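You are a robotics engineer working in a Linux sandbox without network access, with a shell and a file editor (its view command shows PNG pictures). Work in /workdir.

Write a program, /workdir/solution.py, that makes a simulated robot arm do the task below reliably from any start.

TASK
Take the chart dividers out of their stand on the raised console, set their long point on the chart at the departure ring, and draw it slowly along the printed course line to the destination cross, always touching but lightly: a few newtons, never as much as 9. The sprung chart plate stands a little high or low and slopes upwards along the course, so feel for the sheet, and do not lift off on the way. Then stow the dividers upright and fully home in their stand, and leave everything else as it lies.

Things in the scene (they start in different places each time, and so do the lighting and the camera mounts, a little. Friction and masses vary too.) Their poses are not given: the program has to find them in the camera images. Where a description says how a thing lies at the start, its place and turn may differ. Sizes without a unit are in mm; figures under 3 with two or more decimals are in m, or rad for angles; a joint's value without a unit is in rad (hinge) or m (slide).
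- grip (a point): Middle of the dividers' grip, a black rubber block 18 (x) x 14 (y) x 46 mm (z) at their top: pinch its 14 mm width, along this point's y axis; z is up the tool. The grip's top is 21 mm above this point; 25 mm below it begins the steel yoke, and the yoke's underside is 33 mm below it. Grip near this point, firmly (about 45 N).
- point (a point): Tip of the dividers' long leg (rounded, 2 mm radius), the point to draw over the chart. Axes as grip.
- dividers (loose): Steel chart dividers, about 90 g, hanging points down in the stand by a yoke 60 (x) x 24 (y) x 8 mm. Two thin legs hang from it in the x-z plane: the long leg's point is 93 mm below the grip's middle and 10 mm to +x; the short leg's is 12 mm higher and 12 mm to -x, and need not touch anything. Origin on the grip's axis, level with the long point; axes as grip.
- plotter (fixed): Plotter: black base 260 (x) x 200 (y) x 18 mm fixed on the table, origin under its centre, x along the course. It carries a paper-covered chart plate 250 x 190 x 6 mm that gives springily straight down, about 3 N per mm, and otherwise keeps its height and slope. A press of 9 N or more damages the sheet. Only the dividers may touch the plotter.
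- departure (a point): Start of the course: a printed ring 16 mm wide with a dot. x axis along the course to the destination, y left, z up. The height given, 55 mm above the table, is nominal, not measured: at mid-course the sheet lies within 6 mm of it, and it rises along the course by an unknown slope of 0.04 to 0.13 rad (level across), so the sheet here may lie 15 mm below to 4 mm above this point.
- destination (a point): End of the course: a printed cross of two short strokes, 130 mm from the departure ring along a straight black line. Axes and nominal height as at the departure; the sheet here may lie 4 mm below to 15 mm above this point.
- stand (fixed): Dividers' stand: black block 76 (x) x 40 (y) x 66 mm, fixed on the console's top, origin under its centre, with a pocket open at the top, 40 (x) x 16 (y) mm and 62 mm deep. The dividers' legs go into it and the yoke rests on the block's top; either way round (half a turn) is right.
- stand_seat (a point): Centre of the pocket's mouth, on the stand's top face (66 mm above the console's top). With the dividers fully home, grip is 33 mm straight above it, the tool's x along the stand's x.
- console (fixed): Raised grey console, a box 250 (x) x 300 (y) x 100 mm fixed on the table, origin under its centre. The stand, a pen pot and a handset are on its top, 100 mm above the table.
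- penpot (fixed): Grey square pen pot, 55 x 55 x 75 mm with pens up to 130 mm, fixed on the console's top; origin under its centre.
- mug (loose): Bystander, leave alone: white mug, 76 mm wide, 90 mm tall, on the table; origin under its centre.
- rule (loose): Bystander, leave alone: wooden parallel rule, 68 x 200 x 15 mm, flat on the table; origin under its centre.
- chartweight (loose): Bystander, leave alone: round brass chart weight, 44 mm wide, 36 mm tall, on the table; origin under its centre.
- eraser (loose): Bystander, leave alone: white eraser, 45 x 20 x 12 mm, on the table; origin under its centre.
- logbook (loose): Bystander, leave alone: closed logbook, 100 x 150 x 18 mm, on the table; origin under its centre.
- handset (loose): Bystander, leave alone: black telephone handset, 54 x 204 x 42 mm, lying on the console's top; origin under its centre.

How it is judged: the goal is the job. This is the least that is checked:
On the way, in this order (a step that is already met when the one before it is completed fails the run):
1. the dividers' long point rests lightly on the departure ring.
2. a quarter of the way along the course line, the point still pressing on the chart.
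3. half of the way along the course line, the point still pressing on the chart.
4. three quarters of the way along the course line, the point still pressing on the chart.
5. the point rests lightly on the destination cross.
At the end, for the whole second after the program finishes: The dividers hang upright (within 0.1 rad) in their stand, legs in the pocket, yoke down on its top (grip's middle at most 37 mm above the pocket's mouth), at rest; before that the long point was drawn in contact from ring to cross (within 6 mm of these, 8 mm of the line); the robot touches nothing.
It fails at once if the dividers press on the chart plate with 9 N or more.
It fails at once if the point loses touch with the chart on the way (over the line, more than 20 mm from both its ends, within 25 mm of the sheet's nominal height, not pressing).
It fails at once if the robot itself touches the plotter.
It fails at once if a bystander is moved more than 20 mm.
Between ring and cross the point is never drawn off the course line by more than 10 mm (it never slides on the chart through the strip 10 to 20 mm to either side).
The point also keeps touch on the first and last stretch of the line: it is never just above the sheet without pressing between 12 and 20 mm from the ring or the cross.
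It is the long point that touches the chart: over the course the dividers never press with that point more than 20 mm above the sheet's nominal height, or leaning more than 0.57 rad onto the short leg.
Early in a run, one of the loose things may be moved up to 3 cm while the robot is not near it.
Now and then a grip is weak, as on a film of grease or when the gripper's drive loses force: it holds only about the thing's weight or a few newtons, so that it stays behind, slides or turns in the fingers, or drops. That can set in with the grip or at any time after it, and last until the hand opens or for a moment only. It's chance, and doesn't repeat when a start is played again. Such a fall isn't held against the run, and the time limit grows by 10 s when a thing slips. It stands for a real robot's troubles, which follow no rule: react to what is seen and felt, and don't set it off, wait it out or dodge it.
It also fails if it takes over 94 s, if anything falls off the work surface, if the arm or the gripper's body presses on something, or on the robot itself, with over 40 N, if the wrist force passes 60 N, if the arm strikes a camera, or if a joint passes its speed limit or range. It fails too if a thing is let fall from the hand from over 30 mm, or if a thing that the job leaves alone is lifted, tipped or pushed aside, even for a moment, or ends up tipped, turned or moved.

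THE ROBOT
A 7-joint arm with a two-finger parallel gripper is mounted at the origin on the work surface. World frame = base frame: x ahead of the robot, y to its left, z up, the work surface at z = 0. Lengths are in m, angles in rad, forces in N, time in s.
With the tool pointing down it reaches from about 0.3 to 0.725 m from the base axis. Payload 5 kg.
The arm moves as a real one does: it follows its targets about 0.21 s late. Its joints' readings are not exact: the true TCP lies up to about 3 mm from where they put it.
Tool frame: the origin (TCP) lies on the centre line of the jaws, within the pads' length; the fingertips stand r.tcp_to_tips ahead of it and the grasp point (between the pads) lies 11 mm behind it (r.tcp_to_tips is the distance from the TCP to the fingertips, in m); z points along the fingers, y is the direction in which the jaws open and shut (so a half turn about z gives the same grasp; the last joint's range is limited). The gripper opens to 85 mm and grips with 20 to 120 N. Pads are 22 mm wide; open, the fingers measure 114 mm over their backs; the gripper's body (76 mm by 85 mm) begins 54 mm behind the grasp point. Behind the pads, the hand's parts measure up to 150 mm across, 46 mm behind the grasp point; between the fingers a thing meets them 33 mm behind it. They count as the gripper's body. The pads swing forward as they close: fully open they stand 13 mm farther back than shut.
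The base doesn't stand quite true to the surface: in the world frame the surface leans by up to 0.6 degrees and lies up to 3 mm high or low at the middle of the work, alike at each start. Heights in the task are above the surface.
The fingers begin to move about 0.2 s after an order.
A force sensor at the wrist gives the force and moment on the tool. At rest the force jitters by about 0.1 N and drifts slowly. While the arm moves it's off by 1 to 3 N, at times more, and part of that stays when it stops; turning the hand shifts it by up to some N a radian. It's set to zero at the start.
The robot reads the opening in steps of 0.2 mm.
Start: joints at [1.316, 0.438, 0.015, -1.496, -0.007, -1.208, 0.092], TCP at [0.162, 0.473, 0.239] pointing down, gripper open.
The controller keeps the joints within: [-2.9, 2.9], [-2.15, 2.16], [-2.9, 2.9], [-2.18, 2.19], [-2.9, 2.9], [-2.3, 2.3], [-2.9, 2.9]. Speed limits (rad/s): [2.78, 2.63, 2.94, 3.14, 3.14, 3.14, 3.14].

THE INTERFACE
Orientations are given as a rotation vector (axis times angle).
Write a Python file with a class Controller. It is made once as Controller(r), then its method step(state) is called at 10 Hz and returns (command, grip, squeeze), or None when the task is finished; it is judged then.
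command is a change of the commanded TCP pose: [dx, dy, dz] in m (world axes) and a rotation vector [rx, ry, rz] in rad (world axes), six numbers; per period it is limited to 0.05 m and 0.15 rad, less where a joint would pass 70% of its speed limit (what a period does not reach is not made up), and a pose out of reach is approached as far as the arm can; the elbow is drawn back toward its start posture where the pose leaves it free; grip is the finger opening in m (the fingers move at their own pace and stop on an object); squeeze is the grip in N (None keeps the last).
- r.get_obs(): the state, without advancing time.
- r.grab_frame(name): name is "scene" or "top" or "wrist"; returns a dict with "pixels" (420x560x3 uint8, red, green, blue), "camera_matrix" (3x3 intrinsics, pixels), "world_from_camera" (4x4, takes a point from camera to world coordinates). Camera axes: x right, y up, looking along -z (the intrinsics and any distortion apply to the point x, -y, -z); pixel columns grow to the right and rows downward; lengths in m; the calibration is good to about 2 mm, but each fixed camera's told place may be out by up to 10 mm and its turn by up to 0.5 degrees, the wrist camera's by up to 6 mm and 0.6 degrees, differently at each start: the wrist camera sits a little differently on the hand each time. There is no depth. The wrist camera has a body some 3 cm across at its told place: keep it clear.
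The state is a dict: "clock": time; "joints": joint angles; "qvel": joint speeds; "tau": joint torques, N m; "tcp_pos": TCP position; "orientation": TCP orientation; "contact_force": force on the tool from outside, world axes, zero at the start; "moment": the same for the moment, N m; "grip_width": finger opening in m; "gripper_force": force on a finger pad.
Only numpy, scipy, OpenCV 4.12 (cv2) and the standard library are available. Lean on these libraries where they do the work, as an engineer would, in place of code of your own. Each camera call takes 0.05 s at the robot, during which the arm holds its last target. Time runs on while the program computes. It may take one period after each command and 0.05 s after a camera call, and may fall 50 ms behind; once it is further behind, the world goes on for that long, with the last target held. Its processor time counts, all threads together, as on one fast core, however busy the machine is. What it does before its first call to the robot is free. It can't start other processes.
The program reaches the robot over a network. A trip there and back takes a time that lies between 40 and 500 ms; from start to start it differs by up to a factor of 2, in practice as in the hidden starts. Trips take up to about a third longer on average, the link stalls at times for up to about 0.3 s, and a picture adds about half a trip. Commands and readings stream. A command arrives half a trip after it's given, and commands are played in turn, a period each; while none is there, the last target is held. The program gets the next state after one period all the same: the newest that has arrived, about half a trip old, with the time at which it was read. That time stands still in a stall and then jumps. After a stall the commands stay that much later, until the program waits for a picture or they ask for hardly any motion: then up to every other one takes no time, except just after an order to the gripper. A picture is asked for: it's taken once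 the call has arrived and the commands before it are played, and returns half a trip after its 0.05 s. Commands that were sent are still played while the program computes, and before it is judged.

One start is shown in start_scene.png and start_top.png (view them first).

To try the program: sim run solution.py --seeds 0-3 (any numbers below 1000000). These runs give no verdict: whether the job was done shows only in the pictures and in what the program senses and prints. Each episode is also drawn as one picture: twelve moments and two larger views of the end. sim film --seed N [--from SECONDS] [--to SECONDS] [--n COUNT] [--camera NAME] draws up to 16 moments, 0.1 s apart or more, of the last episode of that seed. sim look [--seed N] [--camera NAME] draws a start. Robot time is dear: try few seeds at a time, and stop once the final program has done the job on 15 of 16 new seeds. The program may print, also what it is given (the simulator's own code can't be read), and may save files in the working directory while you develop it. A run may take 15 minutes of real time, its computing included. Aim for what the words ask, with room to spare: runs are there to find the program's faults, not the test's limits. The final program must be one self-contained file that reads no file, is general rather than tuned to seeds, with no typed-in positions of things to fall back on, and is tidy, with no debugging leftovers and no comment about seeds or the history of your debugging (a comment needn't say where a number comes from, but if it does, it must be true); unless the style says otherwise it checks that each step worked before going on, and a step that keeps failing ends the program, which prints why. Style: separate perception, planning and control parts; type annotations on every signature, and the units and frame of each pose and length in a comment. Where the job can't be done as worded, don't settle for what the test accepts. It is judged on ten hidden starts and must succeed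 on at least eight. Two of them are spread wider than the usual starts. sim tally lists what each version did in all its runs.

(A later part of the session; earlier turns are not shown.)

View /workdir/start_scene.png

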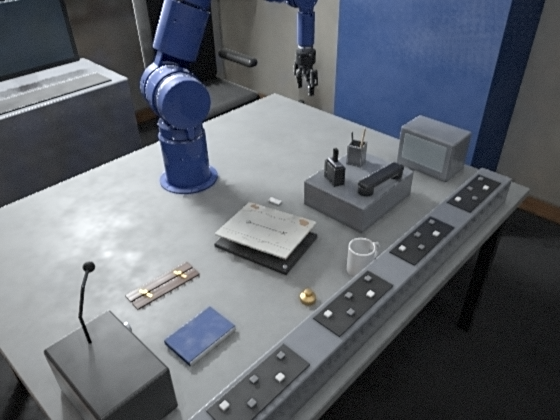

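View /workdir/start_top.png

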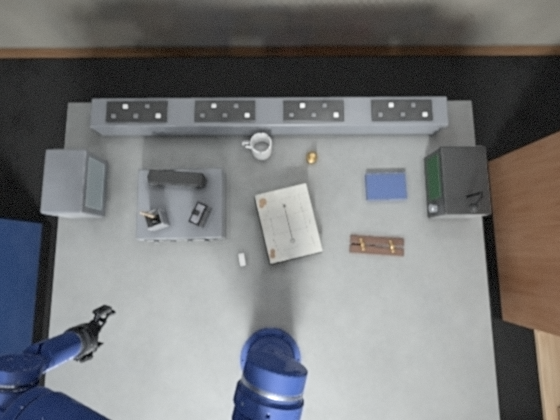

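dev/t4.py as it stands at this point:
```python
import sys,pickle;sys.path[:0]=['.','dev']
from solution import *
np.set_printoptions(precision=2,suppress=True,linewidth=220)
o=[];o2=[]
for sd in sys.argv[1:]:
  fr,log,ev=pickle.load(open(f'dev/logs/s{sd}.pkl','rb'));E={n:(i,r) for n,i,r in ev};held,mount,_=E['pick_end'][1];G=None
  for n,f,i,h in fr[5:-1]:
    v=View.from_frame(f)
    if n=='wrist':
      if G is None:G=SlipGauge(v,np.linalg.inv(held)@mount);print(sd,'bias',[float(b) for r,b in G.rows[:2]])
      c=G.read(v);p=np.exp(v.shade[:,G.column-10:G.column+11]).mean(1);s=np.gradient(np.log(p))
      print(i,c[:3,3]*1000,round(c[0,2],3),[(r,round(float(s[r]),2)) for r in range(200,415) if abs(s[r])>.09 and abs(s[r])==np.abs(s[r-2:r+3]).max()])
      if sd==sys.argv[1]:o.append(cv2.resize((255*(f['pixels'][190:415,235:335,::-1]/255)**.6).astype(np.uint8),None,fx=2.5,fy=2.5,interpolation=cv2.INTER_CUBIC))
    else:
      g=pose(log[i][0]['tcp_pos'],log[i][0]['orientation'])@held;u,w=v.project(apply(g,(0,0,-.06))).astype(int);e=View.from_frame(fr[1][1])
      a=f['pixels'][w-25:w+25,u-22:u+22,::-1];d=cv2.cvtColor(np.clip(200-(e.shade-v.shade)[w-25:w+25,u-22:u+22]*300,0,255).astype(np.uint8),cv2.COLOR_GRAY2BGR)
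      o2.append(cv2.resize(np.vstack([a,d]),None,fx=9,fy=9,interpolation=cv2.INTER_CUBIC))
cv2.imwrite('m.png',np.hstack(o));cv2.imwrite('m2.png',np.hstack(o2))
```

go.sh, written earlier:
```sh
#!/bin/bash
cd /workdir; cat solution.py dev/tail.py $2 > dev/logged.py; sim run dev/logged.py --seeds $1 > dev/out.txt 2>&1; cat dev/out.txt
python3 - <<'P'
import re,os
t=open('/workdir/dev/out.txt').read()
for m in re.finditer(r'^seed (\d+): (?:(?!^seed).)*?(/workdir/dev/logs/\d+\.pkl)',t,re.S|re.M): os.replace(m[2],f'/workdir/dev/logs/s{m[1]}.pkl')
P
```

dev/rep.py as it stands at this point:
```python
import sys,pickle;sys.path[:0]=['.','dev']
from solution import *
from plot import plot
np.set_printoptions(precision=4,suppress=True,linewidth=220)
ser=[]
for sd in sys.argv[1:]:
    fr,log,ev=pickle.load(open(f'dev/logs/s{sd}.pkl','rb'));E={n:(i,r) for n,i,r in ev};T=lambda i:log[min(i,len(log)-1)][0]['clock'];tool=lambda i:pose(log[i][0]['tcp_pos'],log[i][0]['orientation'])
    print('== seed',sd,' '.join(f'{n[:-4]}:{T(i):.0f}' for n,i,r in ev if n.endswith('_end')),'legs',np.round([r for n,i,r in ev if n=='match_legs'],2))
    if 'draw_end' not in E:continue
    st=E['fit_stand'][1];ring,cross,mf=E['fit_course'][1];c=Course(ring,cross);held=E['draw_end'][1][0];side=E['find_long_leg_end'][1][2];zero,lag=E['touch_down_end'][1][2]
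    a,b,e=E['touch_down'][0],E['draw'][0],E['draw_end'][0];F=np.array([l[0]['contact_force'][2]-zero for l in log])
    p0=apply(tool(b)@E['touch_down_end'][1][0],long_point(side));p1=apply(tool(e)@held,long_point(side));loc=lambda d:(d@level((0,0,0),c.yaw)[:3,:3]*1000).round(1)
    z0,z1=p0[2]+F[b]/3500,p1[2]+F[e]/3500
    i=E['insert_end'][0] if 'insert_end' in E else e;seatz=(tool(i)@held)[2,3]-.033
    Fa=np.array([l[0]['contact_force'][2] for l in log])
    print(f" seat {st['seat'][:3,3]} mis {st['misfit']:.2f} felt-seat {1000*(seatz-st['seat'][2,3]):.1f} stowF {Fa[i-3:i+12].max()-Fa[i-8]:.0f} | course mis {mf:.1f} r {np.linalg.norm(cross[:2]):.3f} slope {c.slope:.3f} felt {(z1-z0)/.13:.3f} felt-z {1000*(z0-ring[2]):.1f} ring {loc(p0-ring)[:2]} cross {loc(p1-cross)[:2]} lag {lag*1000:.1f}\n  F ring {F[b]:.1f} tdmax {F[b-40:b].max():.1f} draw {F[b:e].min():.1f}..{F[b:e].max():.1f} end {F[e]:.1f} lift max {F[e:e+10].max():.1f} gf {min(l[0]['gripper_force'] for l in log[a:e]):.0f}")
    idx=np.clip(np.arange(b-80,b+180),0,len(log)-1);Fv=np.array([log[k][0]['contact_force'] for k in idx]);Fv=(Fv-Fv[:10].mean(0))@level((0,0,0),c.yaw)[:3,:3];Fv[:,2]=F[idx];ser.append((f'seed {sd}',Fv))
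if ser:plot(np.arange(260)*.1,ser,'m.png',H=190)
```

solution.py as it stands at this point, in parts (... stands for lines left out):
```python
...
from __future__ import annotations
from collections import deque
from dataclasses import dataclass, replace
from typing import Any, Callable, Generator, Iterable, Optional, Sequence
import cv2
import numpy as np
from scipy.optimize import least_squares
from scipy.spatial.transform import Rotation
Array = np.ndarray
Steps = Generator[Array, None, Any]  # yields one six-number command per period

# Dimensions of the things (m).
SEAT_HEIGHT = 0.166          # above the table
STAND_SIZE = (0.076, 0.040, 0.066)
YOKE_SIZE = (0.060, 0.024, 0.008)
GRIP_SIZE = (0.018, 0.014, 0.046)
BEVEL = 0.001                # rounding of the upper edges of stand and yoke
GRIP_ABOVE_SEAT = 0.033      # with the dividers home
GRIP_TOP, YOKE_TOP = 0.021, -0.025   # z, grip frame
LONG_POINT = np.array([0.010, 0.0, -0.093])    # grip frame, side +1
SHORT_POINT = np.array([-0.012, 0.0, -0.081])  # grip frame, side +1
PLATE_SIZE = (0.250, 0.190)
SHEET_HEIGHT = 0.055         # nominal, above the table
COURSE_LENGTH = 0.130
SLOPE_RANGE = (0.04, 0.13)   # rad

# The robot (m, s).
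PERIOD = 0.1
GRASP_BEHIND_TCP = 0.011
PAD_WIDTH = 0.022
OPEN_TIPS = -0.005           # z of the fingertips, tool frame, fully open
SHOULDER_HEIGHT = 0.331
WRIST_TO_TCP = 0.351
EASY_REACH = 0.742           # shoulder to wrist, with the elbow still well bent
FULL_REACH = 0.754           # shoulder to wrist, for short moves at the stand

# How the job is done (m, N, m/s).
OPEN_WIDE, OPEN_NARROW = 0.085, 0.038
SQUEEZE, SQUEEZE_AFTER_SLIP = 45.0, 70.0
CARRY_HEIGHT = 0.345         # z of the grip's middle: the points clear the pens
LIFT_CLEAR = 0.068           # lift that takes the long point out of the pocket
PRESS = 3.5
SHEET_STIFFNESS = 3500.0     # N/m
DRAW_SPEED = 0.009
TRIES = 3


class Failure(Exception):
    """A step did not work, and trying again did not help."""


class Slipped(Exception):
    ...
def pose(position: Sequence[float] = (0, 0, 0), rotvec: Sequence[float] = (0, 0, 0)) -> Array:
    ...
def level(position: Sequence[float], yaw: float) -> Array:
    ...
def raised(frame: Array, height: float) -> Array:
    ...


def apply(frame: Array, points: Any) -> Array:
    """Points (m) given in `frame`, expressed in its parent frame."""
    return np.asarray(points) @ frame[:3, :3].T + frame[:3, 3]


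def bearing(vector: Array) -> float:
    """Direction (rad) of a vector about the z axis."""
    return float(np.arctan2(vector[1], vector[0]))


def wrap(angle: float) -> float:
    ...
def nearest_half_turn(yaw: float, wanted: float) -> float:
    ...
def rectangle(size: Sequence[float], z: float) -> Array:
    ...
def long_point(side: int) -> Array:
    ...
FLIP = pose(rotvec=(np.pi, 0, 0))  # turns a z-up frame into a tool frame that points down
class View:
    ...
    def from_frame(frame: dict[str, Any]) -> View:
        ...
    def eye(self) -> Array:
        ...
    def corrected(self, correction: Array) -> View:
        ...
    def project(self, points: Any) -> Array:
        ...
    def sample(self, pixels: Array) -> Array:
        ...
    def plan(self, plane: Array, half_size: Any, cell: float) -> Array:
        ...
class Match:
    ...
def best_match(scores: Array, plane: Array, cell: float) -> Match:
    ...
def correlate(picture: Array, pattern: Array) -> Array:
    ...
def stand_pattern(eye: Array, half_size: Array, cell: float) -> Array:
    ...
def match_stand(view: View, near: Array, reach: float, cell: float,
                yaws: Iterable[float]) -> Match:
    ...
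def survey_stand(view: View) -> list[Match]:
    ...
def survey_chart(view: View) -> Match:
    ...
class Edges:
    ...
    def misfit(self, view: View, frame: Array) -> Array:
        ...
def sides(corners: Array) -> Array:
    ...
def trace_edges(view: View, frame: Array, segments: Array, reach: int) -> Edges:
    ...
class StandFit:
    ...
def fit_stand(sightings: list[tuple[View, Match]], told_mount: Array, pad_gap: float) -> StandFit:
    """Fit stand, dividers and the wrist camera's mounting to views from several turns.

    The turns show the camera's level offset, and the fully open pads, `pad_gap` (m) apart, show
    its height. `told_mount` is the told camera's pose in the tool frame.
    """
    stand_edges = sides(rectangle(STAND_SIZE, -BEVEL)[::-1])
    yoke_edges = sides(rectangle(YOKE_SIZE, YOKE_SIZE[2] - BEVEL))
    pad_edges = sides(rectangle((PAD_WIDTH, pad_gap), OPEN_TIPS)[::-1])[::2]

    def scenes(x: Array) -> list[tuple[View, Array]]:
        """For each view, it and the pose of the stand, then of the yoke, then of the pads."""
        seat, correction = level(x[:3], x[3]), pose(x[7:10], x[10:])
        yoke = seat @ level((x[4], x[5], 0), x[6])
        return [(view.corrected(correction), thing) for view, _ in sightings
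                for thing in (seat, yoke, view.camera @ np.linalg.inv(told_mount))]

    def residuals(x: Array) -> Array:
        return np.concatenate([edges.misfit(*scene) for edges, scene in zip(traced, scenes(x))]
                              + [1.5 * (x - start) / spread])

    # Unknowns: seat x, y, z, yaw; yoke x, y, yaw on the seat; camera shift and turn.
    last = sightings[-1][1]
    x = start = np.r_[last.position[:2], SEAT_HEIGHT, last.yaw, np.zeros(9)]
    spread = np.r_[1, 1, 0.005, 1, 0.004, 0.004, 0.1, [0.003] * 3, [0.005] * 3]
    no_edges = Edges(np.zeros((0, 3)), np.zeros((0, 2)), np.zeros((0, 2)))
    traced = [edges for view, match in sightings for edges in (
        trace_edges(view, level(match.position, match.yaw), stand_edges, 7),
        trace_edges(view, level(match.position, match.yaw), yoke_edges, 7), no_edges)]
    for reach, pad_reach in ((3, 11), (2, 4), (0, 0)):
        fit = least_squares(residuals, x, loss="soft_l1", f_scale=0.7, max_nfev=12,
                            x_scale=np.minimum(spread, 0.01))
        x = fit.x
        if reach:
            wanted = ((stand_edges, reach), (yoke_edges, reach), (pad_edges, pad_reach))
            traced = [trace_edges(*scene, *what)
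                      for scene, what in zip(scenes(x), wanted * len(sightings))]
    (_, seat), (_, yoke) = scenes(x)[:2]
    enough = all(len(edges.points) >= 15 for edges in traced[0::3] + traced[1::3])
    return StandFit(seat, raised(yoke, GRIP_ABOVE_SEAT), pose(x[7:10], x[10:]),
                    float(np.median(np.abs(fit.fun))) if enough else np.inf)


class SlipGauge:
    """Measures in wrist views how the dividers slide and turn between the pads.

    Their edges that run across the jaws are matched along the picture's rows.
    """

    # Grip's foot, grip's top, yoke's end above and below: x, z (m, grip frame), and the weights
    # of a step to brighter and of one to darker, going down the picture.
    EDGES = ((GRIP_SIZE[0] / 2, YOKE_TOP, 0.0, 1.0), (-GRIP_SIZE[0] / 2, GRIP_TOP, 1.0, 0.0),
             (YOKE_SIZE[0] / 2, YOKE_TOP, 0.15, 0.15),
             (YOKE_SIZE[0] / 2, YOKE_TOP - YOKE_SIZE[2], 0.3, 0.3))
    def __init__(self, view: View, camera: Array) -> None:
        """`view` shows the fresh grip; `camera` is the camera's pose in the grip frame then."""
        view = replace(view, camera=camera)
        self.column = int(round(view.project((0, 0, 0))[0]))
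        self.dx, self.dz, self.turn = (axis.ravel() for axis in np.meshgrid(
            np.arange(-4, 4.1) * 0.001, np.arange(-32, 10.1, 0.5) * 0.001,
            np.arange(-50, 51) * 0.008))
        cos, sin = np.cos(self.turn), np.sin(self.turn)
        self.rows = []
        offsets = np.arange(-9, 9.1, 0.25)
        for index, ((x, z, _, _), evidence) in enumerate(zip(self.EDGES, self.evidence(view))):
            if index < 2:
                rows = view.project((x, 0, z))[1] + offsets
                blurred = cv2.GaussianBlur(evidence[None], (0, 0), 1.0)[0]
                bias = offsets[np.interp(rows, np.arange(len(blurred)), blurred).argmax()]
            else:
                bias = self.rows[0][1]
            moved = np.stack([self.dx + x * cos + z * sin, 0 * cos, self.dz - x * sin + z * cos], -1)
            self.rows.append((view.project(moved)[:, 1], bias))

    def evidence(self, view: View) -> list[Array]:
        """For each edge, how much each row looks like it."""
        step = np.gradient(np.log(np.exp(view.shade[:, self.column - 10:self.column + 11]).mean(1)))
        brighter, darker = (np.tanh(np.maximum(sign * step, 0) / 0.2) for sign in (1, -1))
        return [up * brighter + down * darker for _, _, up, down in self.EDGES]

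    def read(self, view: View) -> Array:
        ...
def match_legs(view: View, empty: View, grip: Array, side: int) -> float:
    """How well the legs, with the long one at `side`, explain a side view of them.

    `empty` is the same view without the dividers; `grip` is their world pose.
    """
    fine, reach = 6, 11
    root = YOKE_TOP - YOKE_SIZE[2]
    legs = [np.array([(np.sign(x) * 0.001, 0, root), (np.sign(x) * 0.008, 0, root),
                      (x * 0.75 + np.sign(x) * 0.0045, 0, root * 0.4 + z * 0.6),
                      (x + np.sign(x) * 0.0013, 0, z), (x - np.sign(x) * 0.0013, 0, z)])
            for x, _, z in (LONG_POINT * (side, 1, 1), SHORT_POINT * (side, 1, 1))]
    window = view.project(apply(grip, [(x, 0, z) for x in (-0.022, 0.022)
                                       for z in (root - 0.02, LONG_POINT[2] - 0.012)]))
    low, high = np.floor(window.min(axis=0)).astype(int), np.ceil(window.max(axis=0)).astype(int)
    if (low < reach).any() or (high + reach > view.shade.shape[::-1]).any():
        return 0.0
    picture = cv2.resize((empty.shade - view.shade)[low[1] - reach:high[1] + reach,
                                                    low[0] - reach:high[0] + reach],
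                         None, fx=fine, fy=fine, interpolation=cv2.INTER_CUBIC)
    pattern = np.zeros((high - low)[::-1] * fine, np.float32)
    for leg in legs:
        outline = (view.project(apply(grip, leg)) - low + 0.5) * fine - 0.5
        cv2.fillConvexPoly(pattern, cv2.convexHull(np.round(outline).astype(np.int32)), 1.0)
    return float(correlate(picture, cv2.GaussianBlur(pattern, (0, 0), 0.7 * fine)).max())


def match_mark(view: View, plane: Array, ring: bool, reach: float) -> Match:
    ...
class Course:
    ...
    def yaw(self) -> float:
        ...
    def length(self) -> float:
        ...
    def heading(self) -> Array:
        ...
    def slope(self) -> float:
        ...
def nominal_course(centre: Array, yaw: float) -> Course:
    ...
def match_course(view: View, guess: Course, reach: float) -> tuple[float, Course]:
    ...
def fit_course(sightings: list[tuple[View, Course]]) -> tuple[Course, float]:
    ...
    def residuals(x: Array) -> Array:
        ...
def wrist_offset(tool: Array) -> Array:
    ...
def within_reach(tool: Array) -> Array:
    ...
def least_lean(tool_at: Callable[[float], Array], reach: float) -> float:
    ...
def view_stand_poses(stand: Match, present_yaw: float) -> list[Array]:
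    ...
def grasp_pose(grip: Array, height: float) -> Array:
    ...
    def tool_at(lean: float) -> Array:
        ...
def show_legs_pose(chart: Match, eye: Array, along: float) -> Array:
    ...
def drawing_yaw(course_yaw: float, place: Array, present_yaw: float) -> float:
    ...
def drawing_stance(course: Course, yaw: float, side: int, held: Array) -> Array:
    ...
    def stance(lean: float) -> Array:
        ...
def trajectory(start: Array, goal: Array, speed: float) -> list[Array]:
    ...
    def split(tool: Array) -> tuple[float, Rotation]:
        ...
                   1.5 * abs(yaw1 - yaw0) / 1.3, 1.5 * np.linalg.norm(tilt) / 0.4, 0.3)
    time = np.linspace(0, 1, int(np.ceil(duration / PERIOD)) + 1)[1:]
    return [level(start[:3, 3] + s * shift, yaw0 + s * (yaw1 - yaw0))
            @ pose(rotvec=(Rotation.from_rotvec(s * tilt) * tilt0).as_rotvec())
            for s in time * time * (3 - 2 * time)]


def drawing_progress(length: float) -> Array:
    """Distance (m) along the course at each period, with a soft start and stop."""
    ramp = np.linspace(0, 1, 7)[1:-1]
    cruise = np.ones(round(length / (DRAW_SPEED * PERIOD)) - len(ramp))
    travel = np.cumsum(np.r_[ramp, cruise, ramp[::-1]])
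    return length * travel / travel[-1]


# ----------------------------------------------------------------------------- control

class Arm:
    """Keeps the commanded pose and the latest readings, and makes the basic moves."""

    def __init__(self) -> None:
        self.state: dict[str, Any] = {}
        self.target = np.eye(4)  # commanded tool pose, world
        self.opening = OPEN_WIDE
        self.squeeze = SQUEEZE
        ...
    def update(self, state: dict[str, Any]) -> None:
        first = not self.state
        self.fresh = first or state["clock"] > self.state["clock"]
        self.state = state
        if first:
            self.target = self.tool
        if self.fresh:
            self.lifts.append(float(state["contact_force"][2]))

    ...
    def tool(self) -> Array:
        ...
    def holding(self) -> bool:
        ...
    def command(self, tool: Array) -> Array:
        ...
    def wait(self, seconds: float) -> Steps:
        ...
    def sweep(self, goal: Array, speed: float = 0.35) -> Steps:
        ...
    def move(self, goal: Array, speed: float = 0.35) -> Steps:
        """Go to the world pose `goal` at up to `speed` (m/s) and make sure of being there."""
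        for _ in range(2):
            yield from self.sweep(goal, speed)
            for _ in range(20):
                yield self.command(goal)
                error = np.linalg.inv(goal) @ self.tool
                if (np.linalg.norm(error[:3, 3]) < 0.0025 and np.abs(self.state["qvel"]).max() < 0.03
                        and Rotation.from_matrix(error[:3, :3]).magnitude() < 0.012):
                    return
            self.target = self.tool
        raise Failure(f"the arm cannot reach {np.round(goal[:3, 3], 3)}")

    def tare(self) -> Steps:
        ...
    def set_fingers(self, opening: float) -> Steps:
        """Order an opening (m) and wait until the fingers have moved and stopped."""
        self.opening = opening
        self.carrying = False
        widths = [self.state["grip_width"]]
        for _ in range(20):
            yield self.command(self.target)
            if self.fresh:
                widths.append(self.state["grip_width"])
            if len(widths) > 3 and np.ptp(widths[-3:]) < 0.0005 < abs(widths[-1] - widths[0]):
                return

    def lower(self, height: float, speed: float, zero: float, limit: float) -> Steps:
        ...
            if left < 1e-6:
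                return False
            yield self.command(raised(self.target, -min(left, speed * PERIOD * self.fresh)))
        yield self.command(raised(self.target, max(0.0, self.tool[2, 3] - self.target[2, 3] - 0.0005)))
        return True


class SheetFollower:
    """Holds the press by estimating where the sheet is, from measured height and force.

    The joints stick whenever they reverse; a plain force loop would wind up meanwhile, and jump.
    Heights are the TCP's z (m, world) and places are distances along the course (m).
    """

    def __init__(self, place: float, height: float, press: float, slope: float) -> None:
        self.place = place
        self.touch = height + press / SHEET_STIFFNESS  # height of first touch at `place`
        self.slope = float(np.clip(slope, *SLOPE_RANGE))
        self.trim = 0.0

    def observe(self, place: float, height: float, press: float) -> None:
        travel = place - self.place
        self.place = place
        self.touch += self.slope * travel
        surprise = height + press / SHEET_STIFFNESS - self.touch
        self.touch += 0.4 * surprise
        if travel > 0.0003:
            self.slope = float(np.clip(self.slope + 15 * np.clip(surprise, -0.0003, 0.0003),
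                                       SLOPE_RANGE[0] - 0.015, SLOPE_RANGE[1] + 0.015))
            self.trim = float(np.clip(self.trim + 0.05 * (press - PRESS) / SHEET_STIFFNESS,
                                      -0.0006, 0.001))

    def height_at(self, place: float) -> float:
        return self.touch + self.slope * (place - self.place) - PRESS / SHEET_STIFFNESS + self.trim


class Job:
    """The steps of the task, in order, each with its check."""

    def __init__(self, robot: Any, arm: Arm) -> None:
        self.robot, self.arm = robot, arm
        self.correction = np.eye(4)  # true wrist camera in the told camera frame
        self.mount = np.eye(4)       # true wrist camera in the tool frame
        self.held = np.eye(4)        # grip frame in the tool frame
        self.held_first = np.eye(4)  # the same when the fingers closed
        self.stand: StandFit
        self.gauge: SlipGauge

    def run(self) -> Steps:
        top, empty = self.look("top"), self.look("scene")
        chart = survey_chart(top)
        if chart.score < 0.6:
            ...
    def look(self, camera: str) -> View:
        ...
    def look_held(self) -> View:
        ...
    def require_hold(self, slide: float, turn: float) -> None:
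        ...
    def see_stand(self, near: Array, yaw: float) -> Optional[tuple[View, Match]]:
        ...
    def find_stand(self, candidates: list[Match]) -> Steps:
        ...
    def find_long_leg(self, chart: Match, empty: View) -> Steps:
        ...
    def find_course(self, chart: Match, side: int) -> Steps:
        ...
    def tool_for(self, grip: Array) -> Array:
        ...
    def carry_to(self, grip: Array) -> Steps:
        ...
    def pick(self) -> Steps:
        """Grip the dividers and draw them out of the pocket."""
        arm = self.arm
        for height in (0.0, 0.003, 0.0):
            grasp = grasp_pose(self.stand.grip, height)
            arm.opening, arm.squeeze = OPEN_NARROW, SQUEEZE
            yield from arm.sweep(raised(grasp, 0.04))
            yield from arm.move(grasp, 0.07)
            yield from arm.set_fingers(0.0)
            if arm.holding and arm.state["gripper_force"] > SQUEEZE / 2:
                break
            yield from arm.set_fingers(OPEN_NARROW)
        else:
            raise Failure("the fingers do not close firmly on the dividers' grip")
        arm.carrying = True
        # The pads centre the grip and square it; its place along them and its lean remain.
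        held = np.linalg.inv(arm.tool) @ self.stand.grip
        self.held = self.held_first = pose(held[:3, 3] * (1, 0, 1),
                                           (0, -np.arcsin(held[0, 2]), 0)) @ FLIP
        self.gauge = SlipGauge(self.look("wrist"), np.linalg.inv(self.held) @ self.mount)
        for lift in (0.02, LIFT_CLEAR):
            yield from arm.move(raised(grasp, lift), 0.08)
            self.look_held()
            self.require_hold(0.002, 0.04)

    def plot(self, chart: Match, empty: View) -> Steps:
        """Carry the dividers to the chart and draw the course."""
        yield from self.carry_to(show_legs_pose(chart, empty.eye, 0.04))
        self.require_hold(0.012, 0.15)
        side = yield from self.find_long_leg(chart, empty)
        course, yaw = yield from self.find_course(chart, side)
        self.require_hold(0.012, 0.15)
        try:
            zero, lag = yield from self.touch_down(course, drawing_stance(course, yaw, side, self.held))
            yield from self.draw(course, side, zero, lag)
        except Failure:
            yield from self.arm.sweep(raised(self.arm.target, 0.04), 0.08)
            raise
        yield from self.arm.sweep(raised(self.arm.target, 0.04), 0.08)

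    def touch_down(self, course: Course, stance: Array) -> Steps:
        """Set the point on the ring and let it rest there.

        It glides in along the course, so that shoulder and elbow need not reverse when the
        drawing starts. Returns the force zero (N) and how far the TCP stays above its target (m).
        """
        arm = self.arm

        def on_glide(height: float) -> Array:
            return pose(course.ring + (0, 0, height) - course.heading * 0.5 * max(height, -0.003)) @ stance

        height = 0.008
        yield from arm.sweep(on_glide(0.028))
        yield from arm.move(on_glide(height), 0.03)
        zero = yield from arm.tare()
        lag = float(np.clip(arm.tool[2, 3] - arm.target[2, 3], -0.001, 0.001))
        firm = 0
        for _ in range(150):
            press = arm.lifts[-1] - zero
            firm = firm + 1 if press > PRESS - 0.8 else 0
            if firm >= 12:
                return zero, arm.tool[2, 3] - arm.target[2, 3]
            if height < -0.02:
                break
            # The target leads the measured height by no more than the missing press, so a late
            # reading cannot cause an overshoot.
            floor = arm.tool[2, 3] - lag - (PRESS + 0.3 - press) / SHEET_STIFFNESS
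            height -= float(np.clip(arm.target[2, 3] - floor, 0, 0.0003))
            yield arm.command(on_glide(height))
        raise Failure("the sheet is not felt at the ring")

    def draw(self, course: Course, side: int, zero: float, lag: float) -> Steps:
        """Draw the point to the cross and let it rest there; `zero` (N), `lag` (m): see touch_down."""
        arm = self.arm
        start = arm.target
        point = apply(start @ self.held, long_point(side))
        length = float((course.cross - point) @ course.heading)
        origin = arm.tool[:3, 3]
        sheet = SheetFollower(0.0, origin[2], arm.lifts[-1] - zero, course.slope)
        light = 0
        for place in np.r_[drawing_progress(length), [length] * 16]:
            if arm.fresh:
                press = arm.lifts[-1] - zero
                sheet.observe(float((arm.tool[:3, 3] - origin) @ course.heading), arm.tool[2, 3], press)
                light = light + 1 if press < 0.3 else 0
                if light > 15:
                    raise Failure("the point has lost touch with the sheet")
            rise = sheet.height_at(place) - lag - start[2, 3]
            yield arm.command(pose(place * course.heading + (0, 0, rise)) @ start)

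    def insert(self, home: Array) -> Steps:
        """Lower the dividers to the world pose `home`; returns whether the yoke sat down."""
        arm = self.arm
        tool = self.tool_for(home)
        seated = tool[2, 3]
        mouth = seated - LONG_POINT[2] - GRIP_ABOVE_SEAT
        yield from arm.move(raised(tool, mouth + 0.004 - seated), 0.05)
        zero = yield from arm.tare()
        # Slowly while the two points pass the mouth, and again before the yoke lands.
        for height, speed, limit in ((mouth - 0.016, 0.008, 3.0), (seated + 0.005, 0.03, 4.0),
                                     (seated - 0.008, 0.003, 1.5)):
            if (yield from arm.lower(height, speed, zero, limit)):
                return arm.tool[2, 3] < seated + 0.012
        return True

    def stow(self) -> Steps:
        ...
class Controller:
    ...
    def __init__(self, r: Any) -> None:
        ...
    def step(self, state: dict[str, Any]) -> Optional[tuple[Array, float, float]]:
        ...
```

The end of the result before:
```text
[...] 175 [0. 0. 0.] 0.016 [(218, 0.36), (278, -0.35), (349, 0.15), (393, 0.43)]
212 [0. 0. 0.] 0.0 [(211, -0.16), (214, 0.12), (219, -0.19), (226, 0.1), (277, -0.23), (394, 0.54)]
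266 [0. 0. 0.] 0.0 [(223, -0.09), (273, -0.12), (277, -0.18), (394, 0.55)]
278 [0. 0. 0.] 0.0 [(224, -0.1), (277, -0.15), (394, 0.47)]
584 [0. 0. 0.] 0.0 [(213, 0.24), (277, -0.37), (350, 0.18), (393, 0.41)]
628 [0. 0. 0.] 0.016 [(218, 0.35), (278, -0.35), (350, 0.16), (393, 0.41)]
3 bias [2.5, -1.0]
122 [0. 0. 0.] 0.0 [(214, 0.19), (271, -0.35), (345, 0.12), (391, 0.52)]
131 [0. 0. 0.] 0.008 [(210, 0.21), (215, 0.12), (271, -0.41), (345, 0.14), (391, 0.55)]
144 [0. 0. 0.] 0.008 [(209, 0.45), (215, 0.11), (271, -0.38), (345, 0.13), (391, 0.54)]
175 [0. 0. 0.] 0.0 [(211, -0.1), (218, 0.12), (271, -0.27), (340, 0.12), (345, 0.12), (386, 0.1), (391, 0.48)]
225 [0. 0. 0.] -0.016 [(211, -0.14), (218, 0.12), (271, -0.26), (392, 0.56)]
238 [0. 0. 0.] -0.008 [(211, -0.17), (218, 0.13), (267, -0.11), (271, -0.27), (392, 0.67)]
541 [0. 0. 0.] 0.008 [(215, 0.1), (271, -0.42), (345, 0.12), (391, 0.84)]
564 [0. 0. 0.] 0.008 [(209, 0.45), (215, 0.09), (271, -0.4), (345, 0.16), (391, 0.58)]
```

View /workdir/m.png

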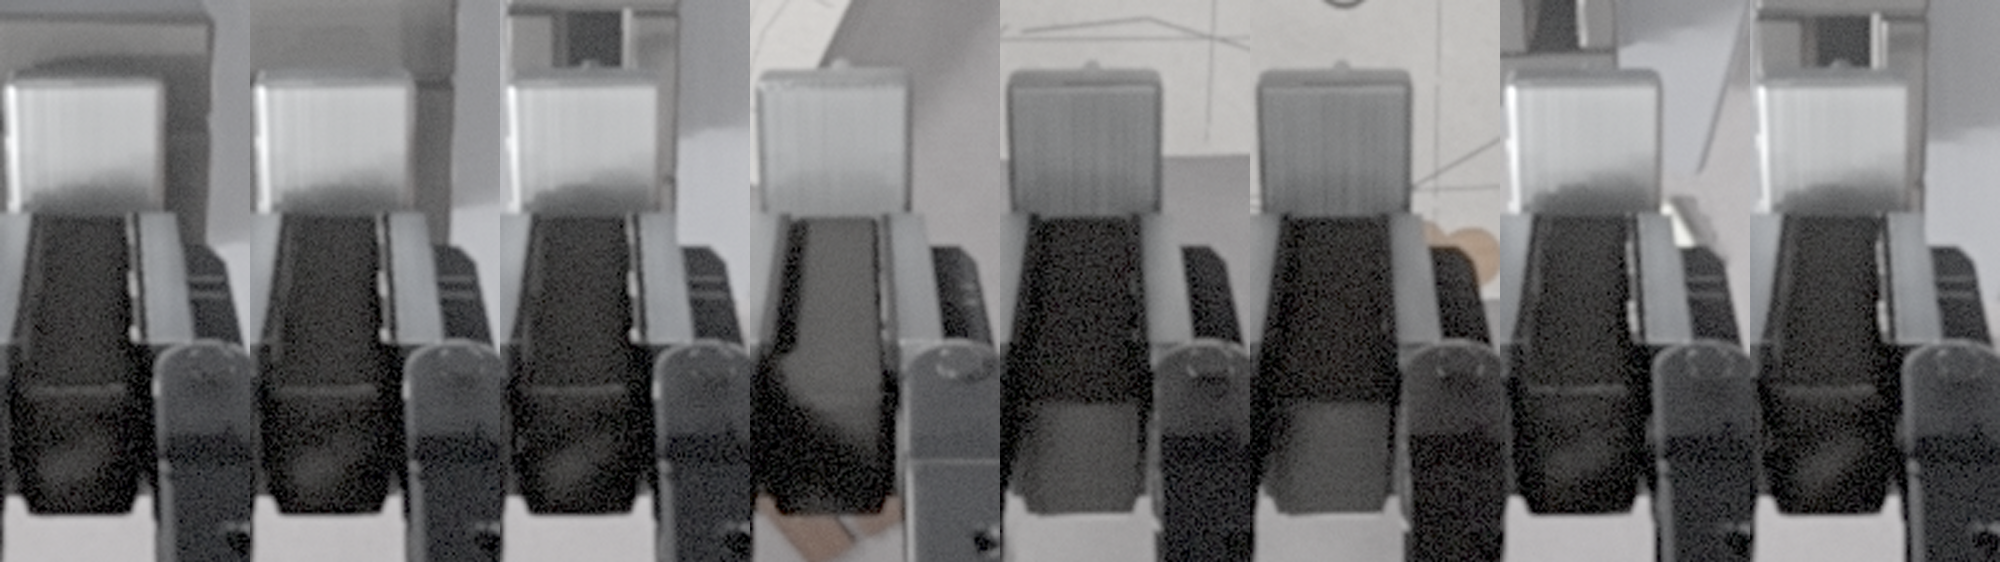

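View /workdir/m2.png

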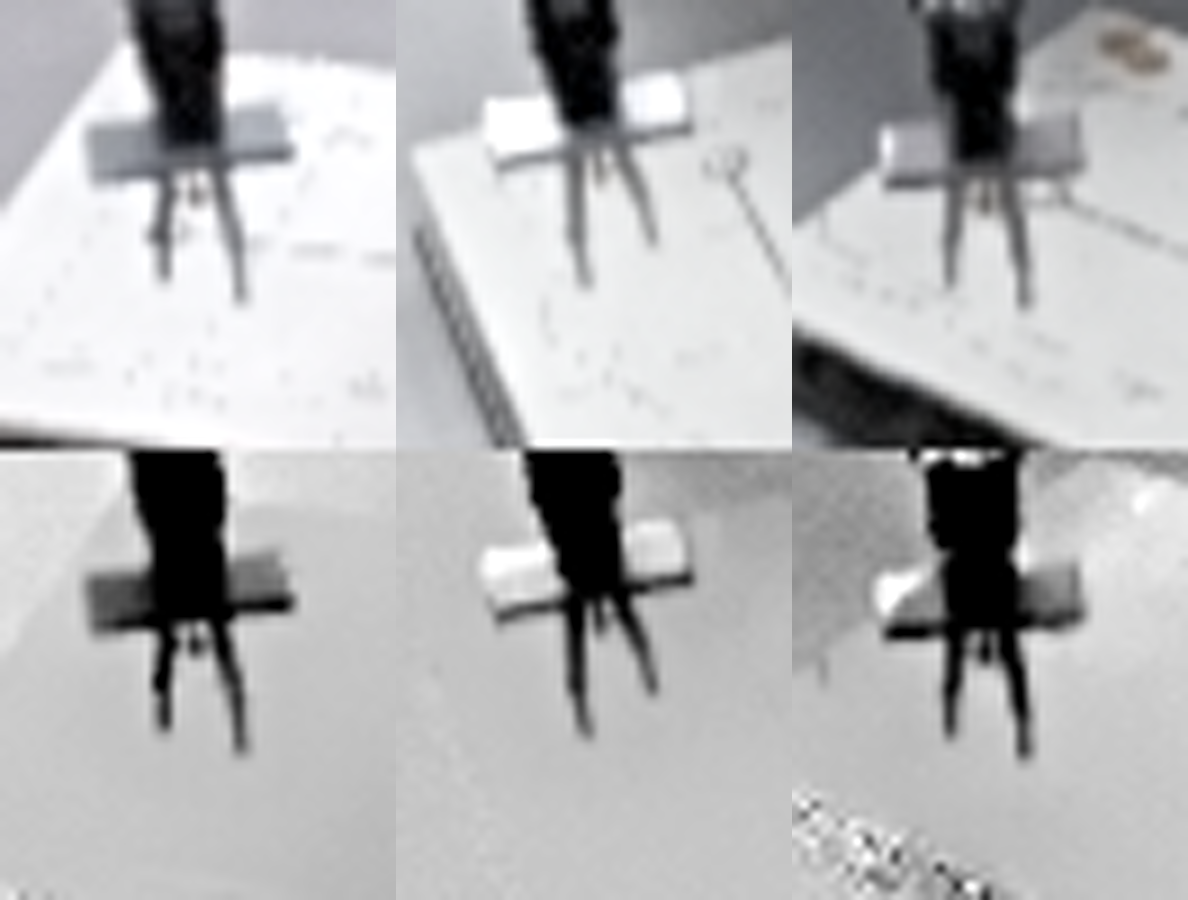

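```bash
cd /workdir; cat > dev/ed.py <<'E'
s=open('/workdir/solution.py').read()
def rep(a,b):
    global s
    assert s.count(a)==1,(s.count(a),a)
    s=s.replace(a,b)
def between(a,b,new):
    global s
    i=s.index(a);j=s.index(b,i);s=s[:i]+new+s[j:]
def save(): open('/workdir/solution.py','w').write(s)
E
python3 - <<'E'
import sys;sys.path.insert(0,'dev')
from ed import *
rep("BEVEL = 0.001 ","BEVEL = 0.002 ")
rep("OPEN_TIPS = -0.005           # z of the fingertips, tool frame, fully open","OPEN_PAD_EDGE = -0.010       # z, tool frame, of the fully open pads' outline in the wrist view")
rep("pad_gap), OPEN_TIPS)","pad_gap), OPEN_PAD_EDGE)")
rep("COURSE_LENGTH =","FELT_BELOW_SEEN = 0.0035     # the sheet is felt this far below where its marks are seen\nCOURSE_LENGTH =")
rep("PRESS = 3.5","PRESS = 3.0")
rep("DRAW_SPEED = 0.009","DRAW_SPEED = 0.009\nCREEP_SPEED = 0.001          # while the point rests on the ring")
rep("YOKE_TOP, 0.15, 0.15)","YOKE_TOP, 0.05, 0.05)")
rep("YOKE_SIZE[2], 0.3, 0.3))","YOKE_SIZE[2], 0.1, 0.1))")
rep("""        brighter, darker = (np.tanh(np.maximum(sign * step, 0) / 0.2) for sign in (1, -1))
""","""        brighter, darker = (size / (size + 0.2) for size in np.maximum([step, -step], 0))
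""")
rep("> 0.0018:","> 0.0022:")
between("    fine, reach = 6, 11","    low, high =",'''    fine, reach, root = 6, 11, YOKE_TOP - YOKE_SIZE[2]
    legs = [np.array([(np.sign(x) * 0.0045, 0, root), (np.sign(x) * 0.0105, 0, root),
                      (x + 0.0016, 0, z), (x - 0.0016, 0, z)])
            for x, _, z in (LONG_POINT * (side, 1, 1), SHORT_POINT * (side, 1, 1))]
    window = view.project(apply(grip, [(x, 0, z) for x in (-0.022, 0.022)
                                       for z in (root - 0.032, LONG_POINT[2] - 0.012)]))
''')
between("def drawing_progress","# -----------------------------------------------------------------------------",'''def drawing_progress(length: float) -> Array:
    """Distance (m) along the course at each period: a rest, the stroke, and a rest at its end.

    The first rest is a slow creep, which keeps the joints leaning the way they are to go.
    """
    start = np.r_[[CREEP_SPEED] * 14, np.linspace(CREEP_SPEED, DRAW_SPEED, 15)] * PERIOD
    stop = np.r_[np.linspace(DRAW_SPEED, 0, 8), np.zeros(15)] * PERIOD
    cruise = length - start.sum() - stop.sum()
    periods = int(np.ceil(cruise / (DRAW_SPEED * PERIOD)))
    return np.cumsum(np.r_[start, [cruise / periods] * periods, stop])


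''')
between("            for _ in range(20):\n                yield self.command(goal)","            self.target = self.tool\n        raise",'''            for _ in range(20):
                before = self.tool
                yield self.command(goal)
                if (self.fresh and close(self.tool, goal, 0.002, 0.012)
                        and close(self.tool, before, 0.0006, 0.003)):
                    return
''')
rep("def bearing(",'''def close(first: Array, second: Array, distance: float, angle: float) -> bool:
    """Whether two poses in one frame differ by less than `distance` (m) and `angle` (rad)."""
    error = np.linalg.inv(first) @ second
    return bool(np.linalg.norm(error[:3, 3]) < distance
                and Rotation.from_matrix(error[:3, :3]).magnitude() < angle)


def bearing(''')
between("class SheetFollower","class Job",'''class SheetFollower:
    """Holds the press by estimating the sheet's height and the arm's tracking error.

    Heights are the TCP's z (m, world) and places are distances along the course (m).
    """

    def __init__(self, height: float, press: float, slope: float) -> None:
        self.place = 0.0
        self.touch = height + press / SHEET_STIFFNESS  # height of first touch at `place`
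        self.slope = float(np.clip(slope, *SLOPE_RANGE))
        self.offset = 0.0                              # of the arm above its target
        self.orders: deque[tuple[float, float]] = deque(maxlen=4)  # the arm is about this late

    def observe(self, place: float, height: float, press: float) -> None:
        """Take in a measured place, height and press (N)."""
        travel = place - self.place
        self.place = place
        self.touch += self.slope * travel
        surprise = height + press / SHEET_STIFFNESS - self.touch
        self.touch += 0.4 * surprise
        if travel > 0.0004:
            self.slope = float(np.clip(self.slope + 15 * np.clip(surprise, -0.0003, 0.0003),
                                       SLOPE_RANGE[0] - 0.015, SLOPE_RANGE[1] + 0.015))
        # At a standstill the joints stick, and learning the offset would only wind it up.
        if len(self.orders) == self.orders.maxlen and self.orders[-1][0] > self.orders[0][0]:
            ordered_place, ordered_height = self.orders[0]
            offset = height - ordered_height - self.slope * (place - ordered_place)
            gain = 0.3 if press > PRESS + 1 and offset < self.offset else 0.1
            self.offset = float(np.clip(self.offset + gain * (offset - self.offset), -0.004, 0.001))

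    def order(self, place: float) -> float:
        """The height to command with `place`."""
        height = (self.touch + self.slope * (place - self.place)
                  - PRESS / SHEET_STIFFNESS - self.offset)
        self.orders.append((place, height))
        return height


''')
rep("""            zero, lag = yield from self.touch_down(course, drawing_stance(course, yaw, side, self.held))
            yield from self.draw(course, side, zero, lag)
""","""            zero = yield from self.touch_down(course, drawing_stance(course, yaw, side, self.held))
            yield from self.draw(course, side, zero)
""")
between("    def touch_down","    def insert",'''    def touch_down(self, course: Course, stance: Array) -> Steps:
        """Set the point down in the ring; returns the force zero (N).

        A joint that reverses sticks for a moment, which would drive the point into the sheet.
        So the point glides in along the course, with shoulder and elbow turning as they will
        when it draws.
        """
        arm = self.arm
        aim = course.ring - 0.001 * course.heading - (0, 0, FELT_BELOW_SEEN)

        def on_glide(height: float) -> Array:
            return pose(aim + (0, 0, height) - course.heading * max(height, -0.004)) @ stance

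        height = 0.006
        yield from arm.sweep(on_glide(0.026))
        yield from arm.move(on_glide(height), 0.035)
        zero = yield from arm.tare()
        for _ in range(120):
            press = arm.lifts[-1] - zero
            if min(press, arm.lifts[-2] - zero + 0.6) > PRESS / 2:
                return zero
            if height < -0.02:
                break
            # The target leads the measured height by little more than the missing press, so a
            # late reading cannot cause an overshoot.
            floor = arm.tool[2, 3] - (PRESS - press) / SHEET_STIFFNESS - 0.0002
            height -= float(np.clip(arm.target[2, 3] - floor, 0, 0.00025))
            yield arm.command(on_glide(height))
        raise Failure("the sheet is not felt at the ring")

    def draw(self, course: Course, side: int, zero: float) -> Steps:
        """Rest on the ring, draw to the cross and rest there; `zero` is the force zero (N)."""
        arm = self.arm
        start = arm.target
        length = float((course.cross - apply(start @ self.held, long_point(side))) @ course.heading)
        origin = arm.tool[:3, 3]
        sheet = SheetFollower(origin[2], arm.lifts[-1] - zero, course.slope)
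        light = 0
        for place in drawing_progress(length):
            if arm.fresh:
                press, here = arm.lifts[-1] - zero, arm.tool[:3, 3]
                sheet.observe(float((here - origin) @ course.heading), here[2], press)
                light = light + 1 if press < 0.3 else 0
                if light > 20:
                    raise Failure("the point has lost touch with the sheet")
            rise = sheet.order(place) - start[2, 3]
            yield arm.command(pose(place * course.heading + (0, 0, rise)) @ start)

''')
rep("for height in (0.0, 0.003, 0.0):","for height in (0.0, 0.003, 0.006):")
save()
E
sed -i 's/zero,lag=E\[.touch_down_end.\]\[1\]\[2\]/zero=E["touch_down_end"][1][2];lag=0/; s/b-80,b+180/b-50,b+210/' dev/rep.py
python3 dev/t4.py 1 2 3 | cut -c1-40; cat >> dev/t4.py <<'E'
for sd in sys.argv[1:]:
  fr,log,ev=pickle.load(open(f'dev/logs/s{sd}.pkl','rb'));E={n:(i,r) for n,i,r in ev};held=E['pick_end'][1][0]
  for n,f,i,h in fr[2:]:
    if n=='scene':print([round(match_legs(View.from_frame(f),View.from_frame(fr[1][1]),pose(log[i][0]['tcp_pos'],log[i][0]['orientation'])@held,s),3) for s in(1,-1)])
E
python3 dev/t4.py 1 2 3 | tail -3
```

```text
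1 bias [3.5, 2.75]
158 [0. 0. 0.] 0.0 [(212, -0.1), (221, 0
167 [0. 0. 0.] 0.0 [(225, 0.13), (264, -
180 [0. 0. 0.] 0.0 [(216, 0.14), (225, 0
209 [0. 0. 0.] 0.0 [(276, -0.19), (363, 
284 [0. 0. 0.] 0.008 [(217, -0.1), (224,
296 [0. 0. 0.] 0.008 [(217, -0.11), (224
511 [0. 0. 0.] 0.0 [(208, -0.11), (211, 
544 [0. 0. 0.] 0.0 [(216, 0.14), (225, 0
2 bias [3.5, 2.0]
153 [0. 0. 0.] 0.016 [(223, 0.22), (278,
162 [0. 0. 0.] 0.016 [(218, 0.2), (278, 
175 [0. 0. 0.] 0.0 [(218, 0.36), (278, -
212 [0. 0. 0.] 0.0 [(211, -0.16), (214, 
266 [0. 0. 0.] 0.0 [(223, -0.09), (273, 
278 [0. 0. 0.] 0.0 [(224, -0.1), (277, -
584 [0. 0. 0.] 0.0 [(213, 0.24), (277, -
628 [0. 0. 0.] 0.016 [(218, 0.35), (278,
3 bias [2.5, -1.0]
122 [0. 0. 0.] 0.0 [(214, 0.19), (271, -
131 [0. 0. 0.] 0.0 [(210, 0.21), (215, 0
144 [0. 0. 0.] 0.0 [(209, 0.45), (215, 0
175 [0. 0. 0.] 0.0 [(211, -0.1), (218, 0
225 [0. 0. 0.] -0.008 [(211, -0.14), (21
238 [0. 0. 0.] 0.0 [(211, -0.17), (218, 
541 [0. 0. 0.] 0.0 [(215, 0.1), (271, -0
564 [0. 0. 0.] 0.0 [(209, 0.45), (215, 0
[0.94, 0.855]
[0.947, 0.844]
[0.947, 0.841]
```

```bash
cd /workdir; python3 - <<'E'
import sys;sys.path.insert(0,'dev')
from ed import *
rep("""                blurred = cv2.GaussianBlur(evidence[None], (0, 0), 1.0)[0]
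                bias = offsets[np.interp(rows, np.arange(len(blurred)), blurred).argmax()]
""","""                bias = offsets[np.interp(rows, np.arange(len(evidence)), evidence).argmax()]
""")
save()
E
python3 dev/t4.py 1 2 3 | cut -c1-22 | paste -s; dev/go.sh 1,2,4,5; python3 dev/rep.py 1 2 4 5
```

View /workdir/m.png

```text
1 bias [3.75, 2.75]	158 [0. 0. 0.] 0.0 [(2	167 [0. 0. 0.] 0.0 [(2	180 [0. 0. 0.] 0.0 [(2	209 [0. 0. 0.] 0.0 [(2	284 [0. 0. 0.] 0.008 [	296 [0. 0. 0.] 0.008 [	511 [0. 0. 0.] 0.0 [(2	544 [0. 0. 0.] 0.0 [(2	2 bias [4.25, 1.25]	153 [0. 0. 0.] 0.0 [(2	162 [0. 0. 0.] 0.0 [(2	175 [0. 0. 0.] 0.0 [(2	212 [0. 0. 0.] -0.016 	266 [0. 0. 0.] -0.016 	278 [0. 0. 0.] -0.024 	584 [0. 0. 0.] -0.016 	628 [0. 0. 0.] 0.0 [(2	3 bias [2.5, -1.0]	122 [0. 0. 0.] 0.0 [(2	131 [0. 0. 0.] 0.0 [(2	144 [0. 0. 0.] 0.0 [(2	175 [0. 0. 0.] 0.0 [(2	225 [0. 0. 0.] -0.008 	238 [0. 0. 0.] 0.0 [(2	541 [0. 0. 0.] 0.0 [(2	564 [0. 0. 0.] 0.0 [(2	[0.94, 0.855]	[0.947, 0.844]	[0.947, 0.841]
seed 1: ran (70.56 s, 0.36 s of it while the program computed)
  peaks (forces smoothed over 0.04 s; joint_speed as a share of its limit): {'wrist_N': 34.18, 'joint_speed': 0.4}
  printed:
    /workdir/dev/logs/1799215961293.pkl
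    done: the course is drawn and the dividers are stowed
seed 2: ran (68.41 s, 0.26 s of it while the program computed)
  peaks (forces smoothed over 0.04 s; joint_speed as a share of its limit): {'wrist_N': 31.64, 'joint_speed': 0.37}
  printed:
    /workdir/dev/logs/1799215961526.pkl
    done: the course is drawn and the dividers are stowed
seed 4: ran (67.46 s, 0.32 s of it while the program computed)
  peaks (forces smoothed over 0.04 s; joint_speed as a share of its limit): {'wrist_N': 33.11, 'joint_speed': 0.37}
  printed:
    /workdir/dev/logs/1799215962754.pkl
    done: the course is drawn and the dividers are stowed
seed 5: ran (66.35 s, 0.27 s of it while the program computed)
  peaks (forces smoothed over 0.04 s; joint_speed as a share of its limit): {'wrist_N': 35.56, 'joint_speed': 0.4}
  printed:
    /workdir/dev/logs/1799215961909.pkl
    done: the course is drawn and the dividers are stowed
seed 1 drawn, picture: /workdir/pics/film_9_1.png
seed 2 drawn, picture: /workdir/pics/film_9_2.png
seed 4 drawn, picture: /workdir/pics/film_9_4.png
seed 5 drawn, picture: /workdir/pics/film_9_5.png
4 run
== seed 1 find_stand:9 pick:14 find_long_leg:19 find_course:24 touch_down:36 draw:54 insert:67 stow:69 legs [0.95 0.8 ]
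 seat [0.5509 0.1532 0.1632] mis 0.59 felt-seat 0.1 stowF 10 | course mis 0.2 r 0.555 slope 0.095 felt 0.088 felt-z -5.3 ring [0.6 0.2] cross [0.5 0.2] lag 0.0
  F ring 1.9 tdmax 1.7 draw 1.5..3.3 end 3.1 lift max 3.1 gf 44
== seed 2 find_stand:9 pick:14 find_long_leg:20 find_course:23 touch_down:32 draw:50 insert:65 stow:67 legs [0.94 0.81]
 seat [0.463  0.3244 0.1632] mis 0.31 felt-seat 0.1 stowF 11 | course mis 0.5 r 0.553 slope 0.074 felt 0.066 felt-z -3.3 ring [0.  0.2] cross [0.2 0.2] lag 0.0
  F ring 2.2 tdmax 1.4 draw 0.7..3.8 end 3.3 lift max 3.5 gf 44
== seed 4 find_stand:9 pick:14 find_long_leg:19 find_course:22 touch_down:32 draw:50 insert:64 stow:66 legs [0.94 0.82]
 seat [0.385  0.4447 0.1629] mis 0.28 felt-seat 0.1 stowF 6 | course mis 0.4 r 0.592 slope 0.095 felt 0.094 felt-z -4.7 ring [1.2 0.5] cross [0.2 0.5] lag 0.0
  F ring 1.5 tdmax 1.5 draw 1.4..3.5 end 3.3 lift max 3.3 gf 44
== seed 5 find_stand:9 pick:14 find_long_leg:19 find_course:22 touch_down:31 draw:50 insert:63 stow:65 legs [0.95 0.84]
 seat [0.5433 0.3056 0.1633] mis 0.42 felt-seat 0.1 stowF 5 | course mis 0.4 r 0.564 slope 0.092 felt 0.092 felt-z -4.4 ring [1.  0.6] cross [0.2 0.5] lag 0.0
  F ring 1.5 tdmax 1.4 draw 1.3..3.5 end 3.3 lift max 3.4 gf 44
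```

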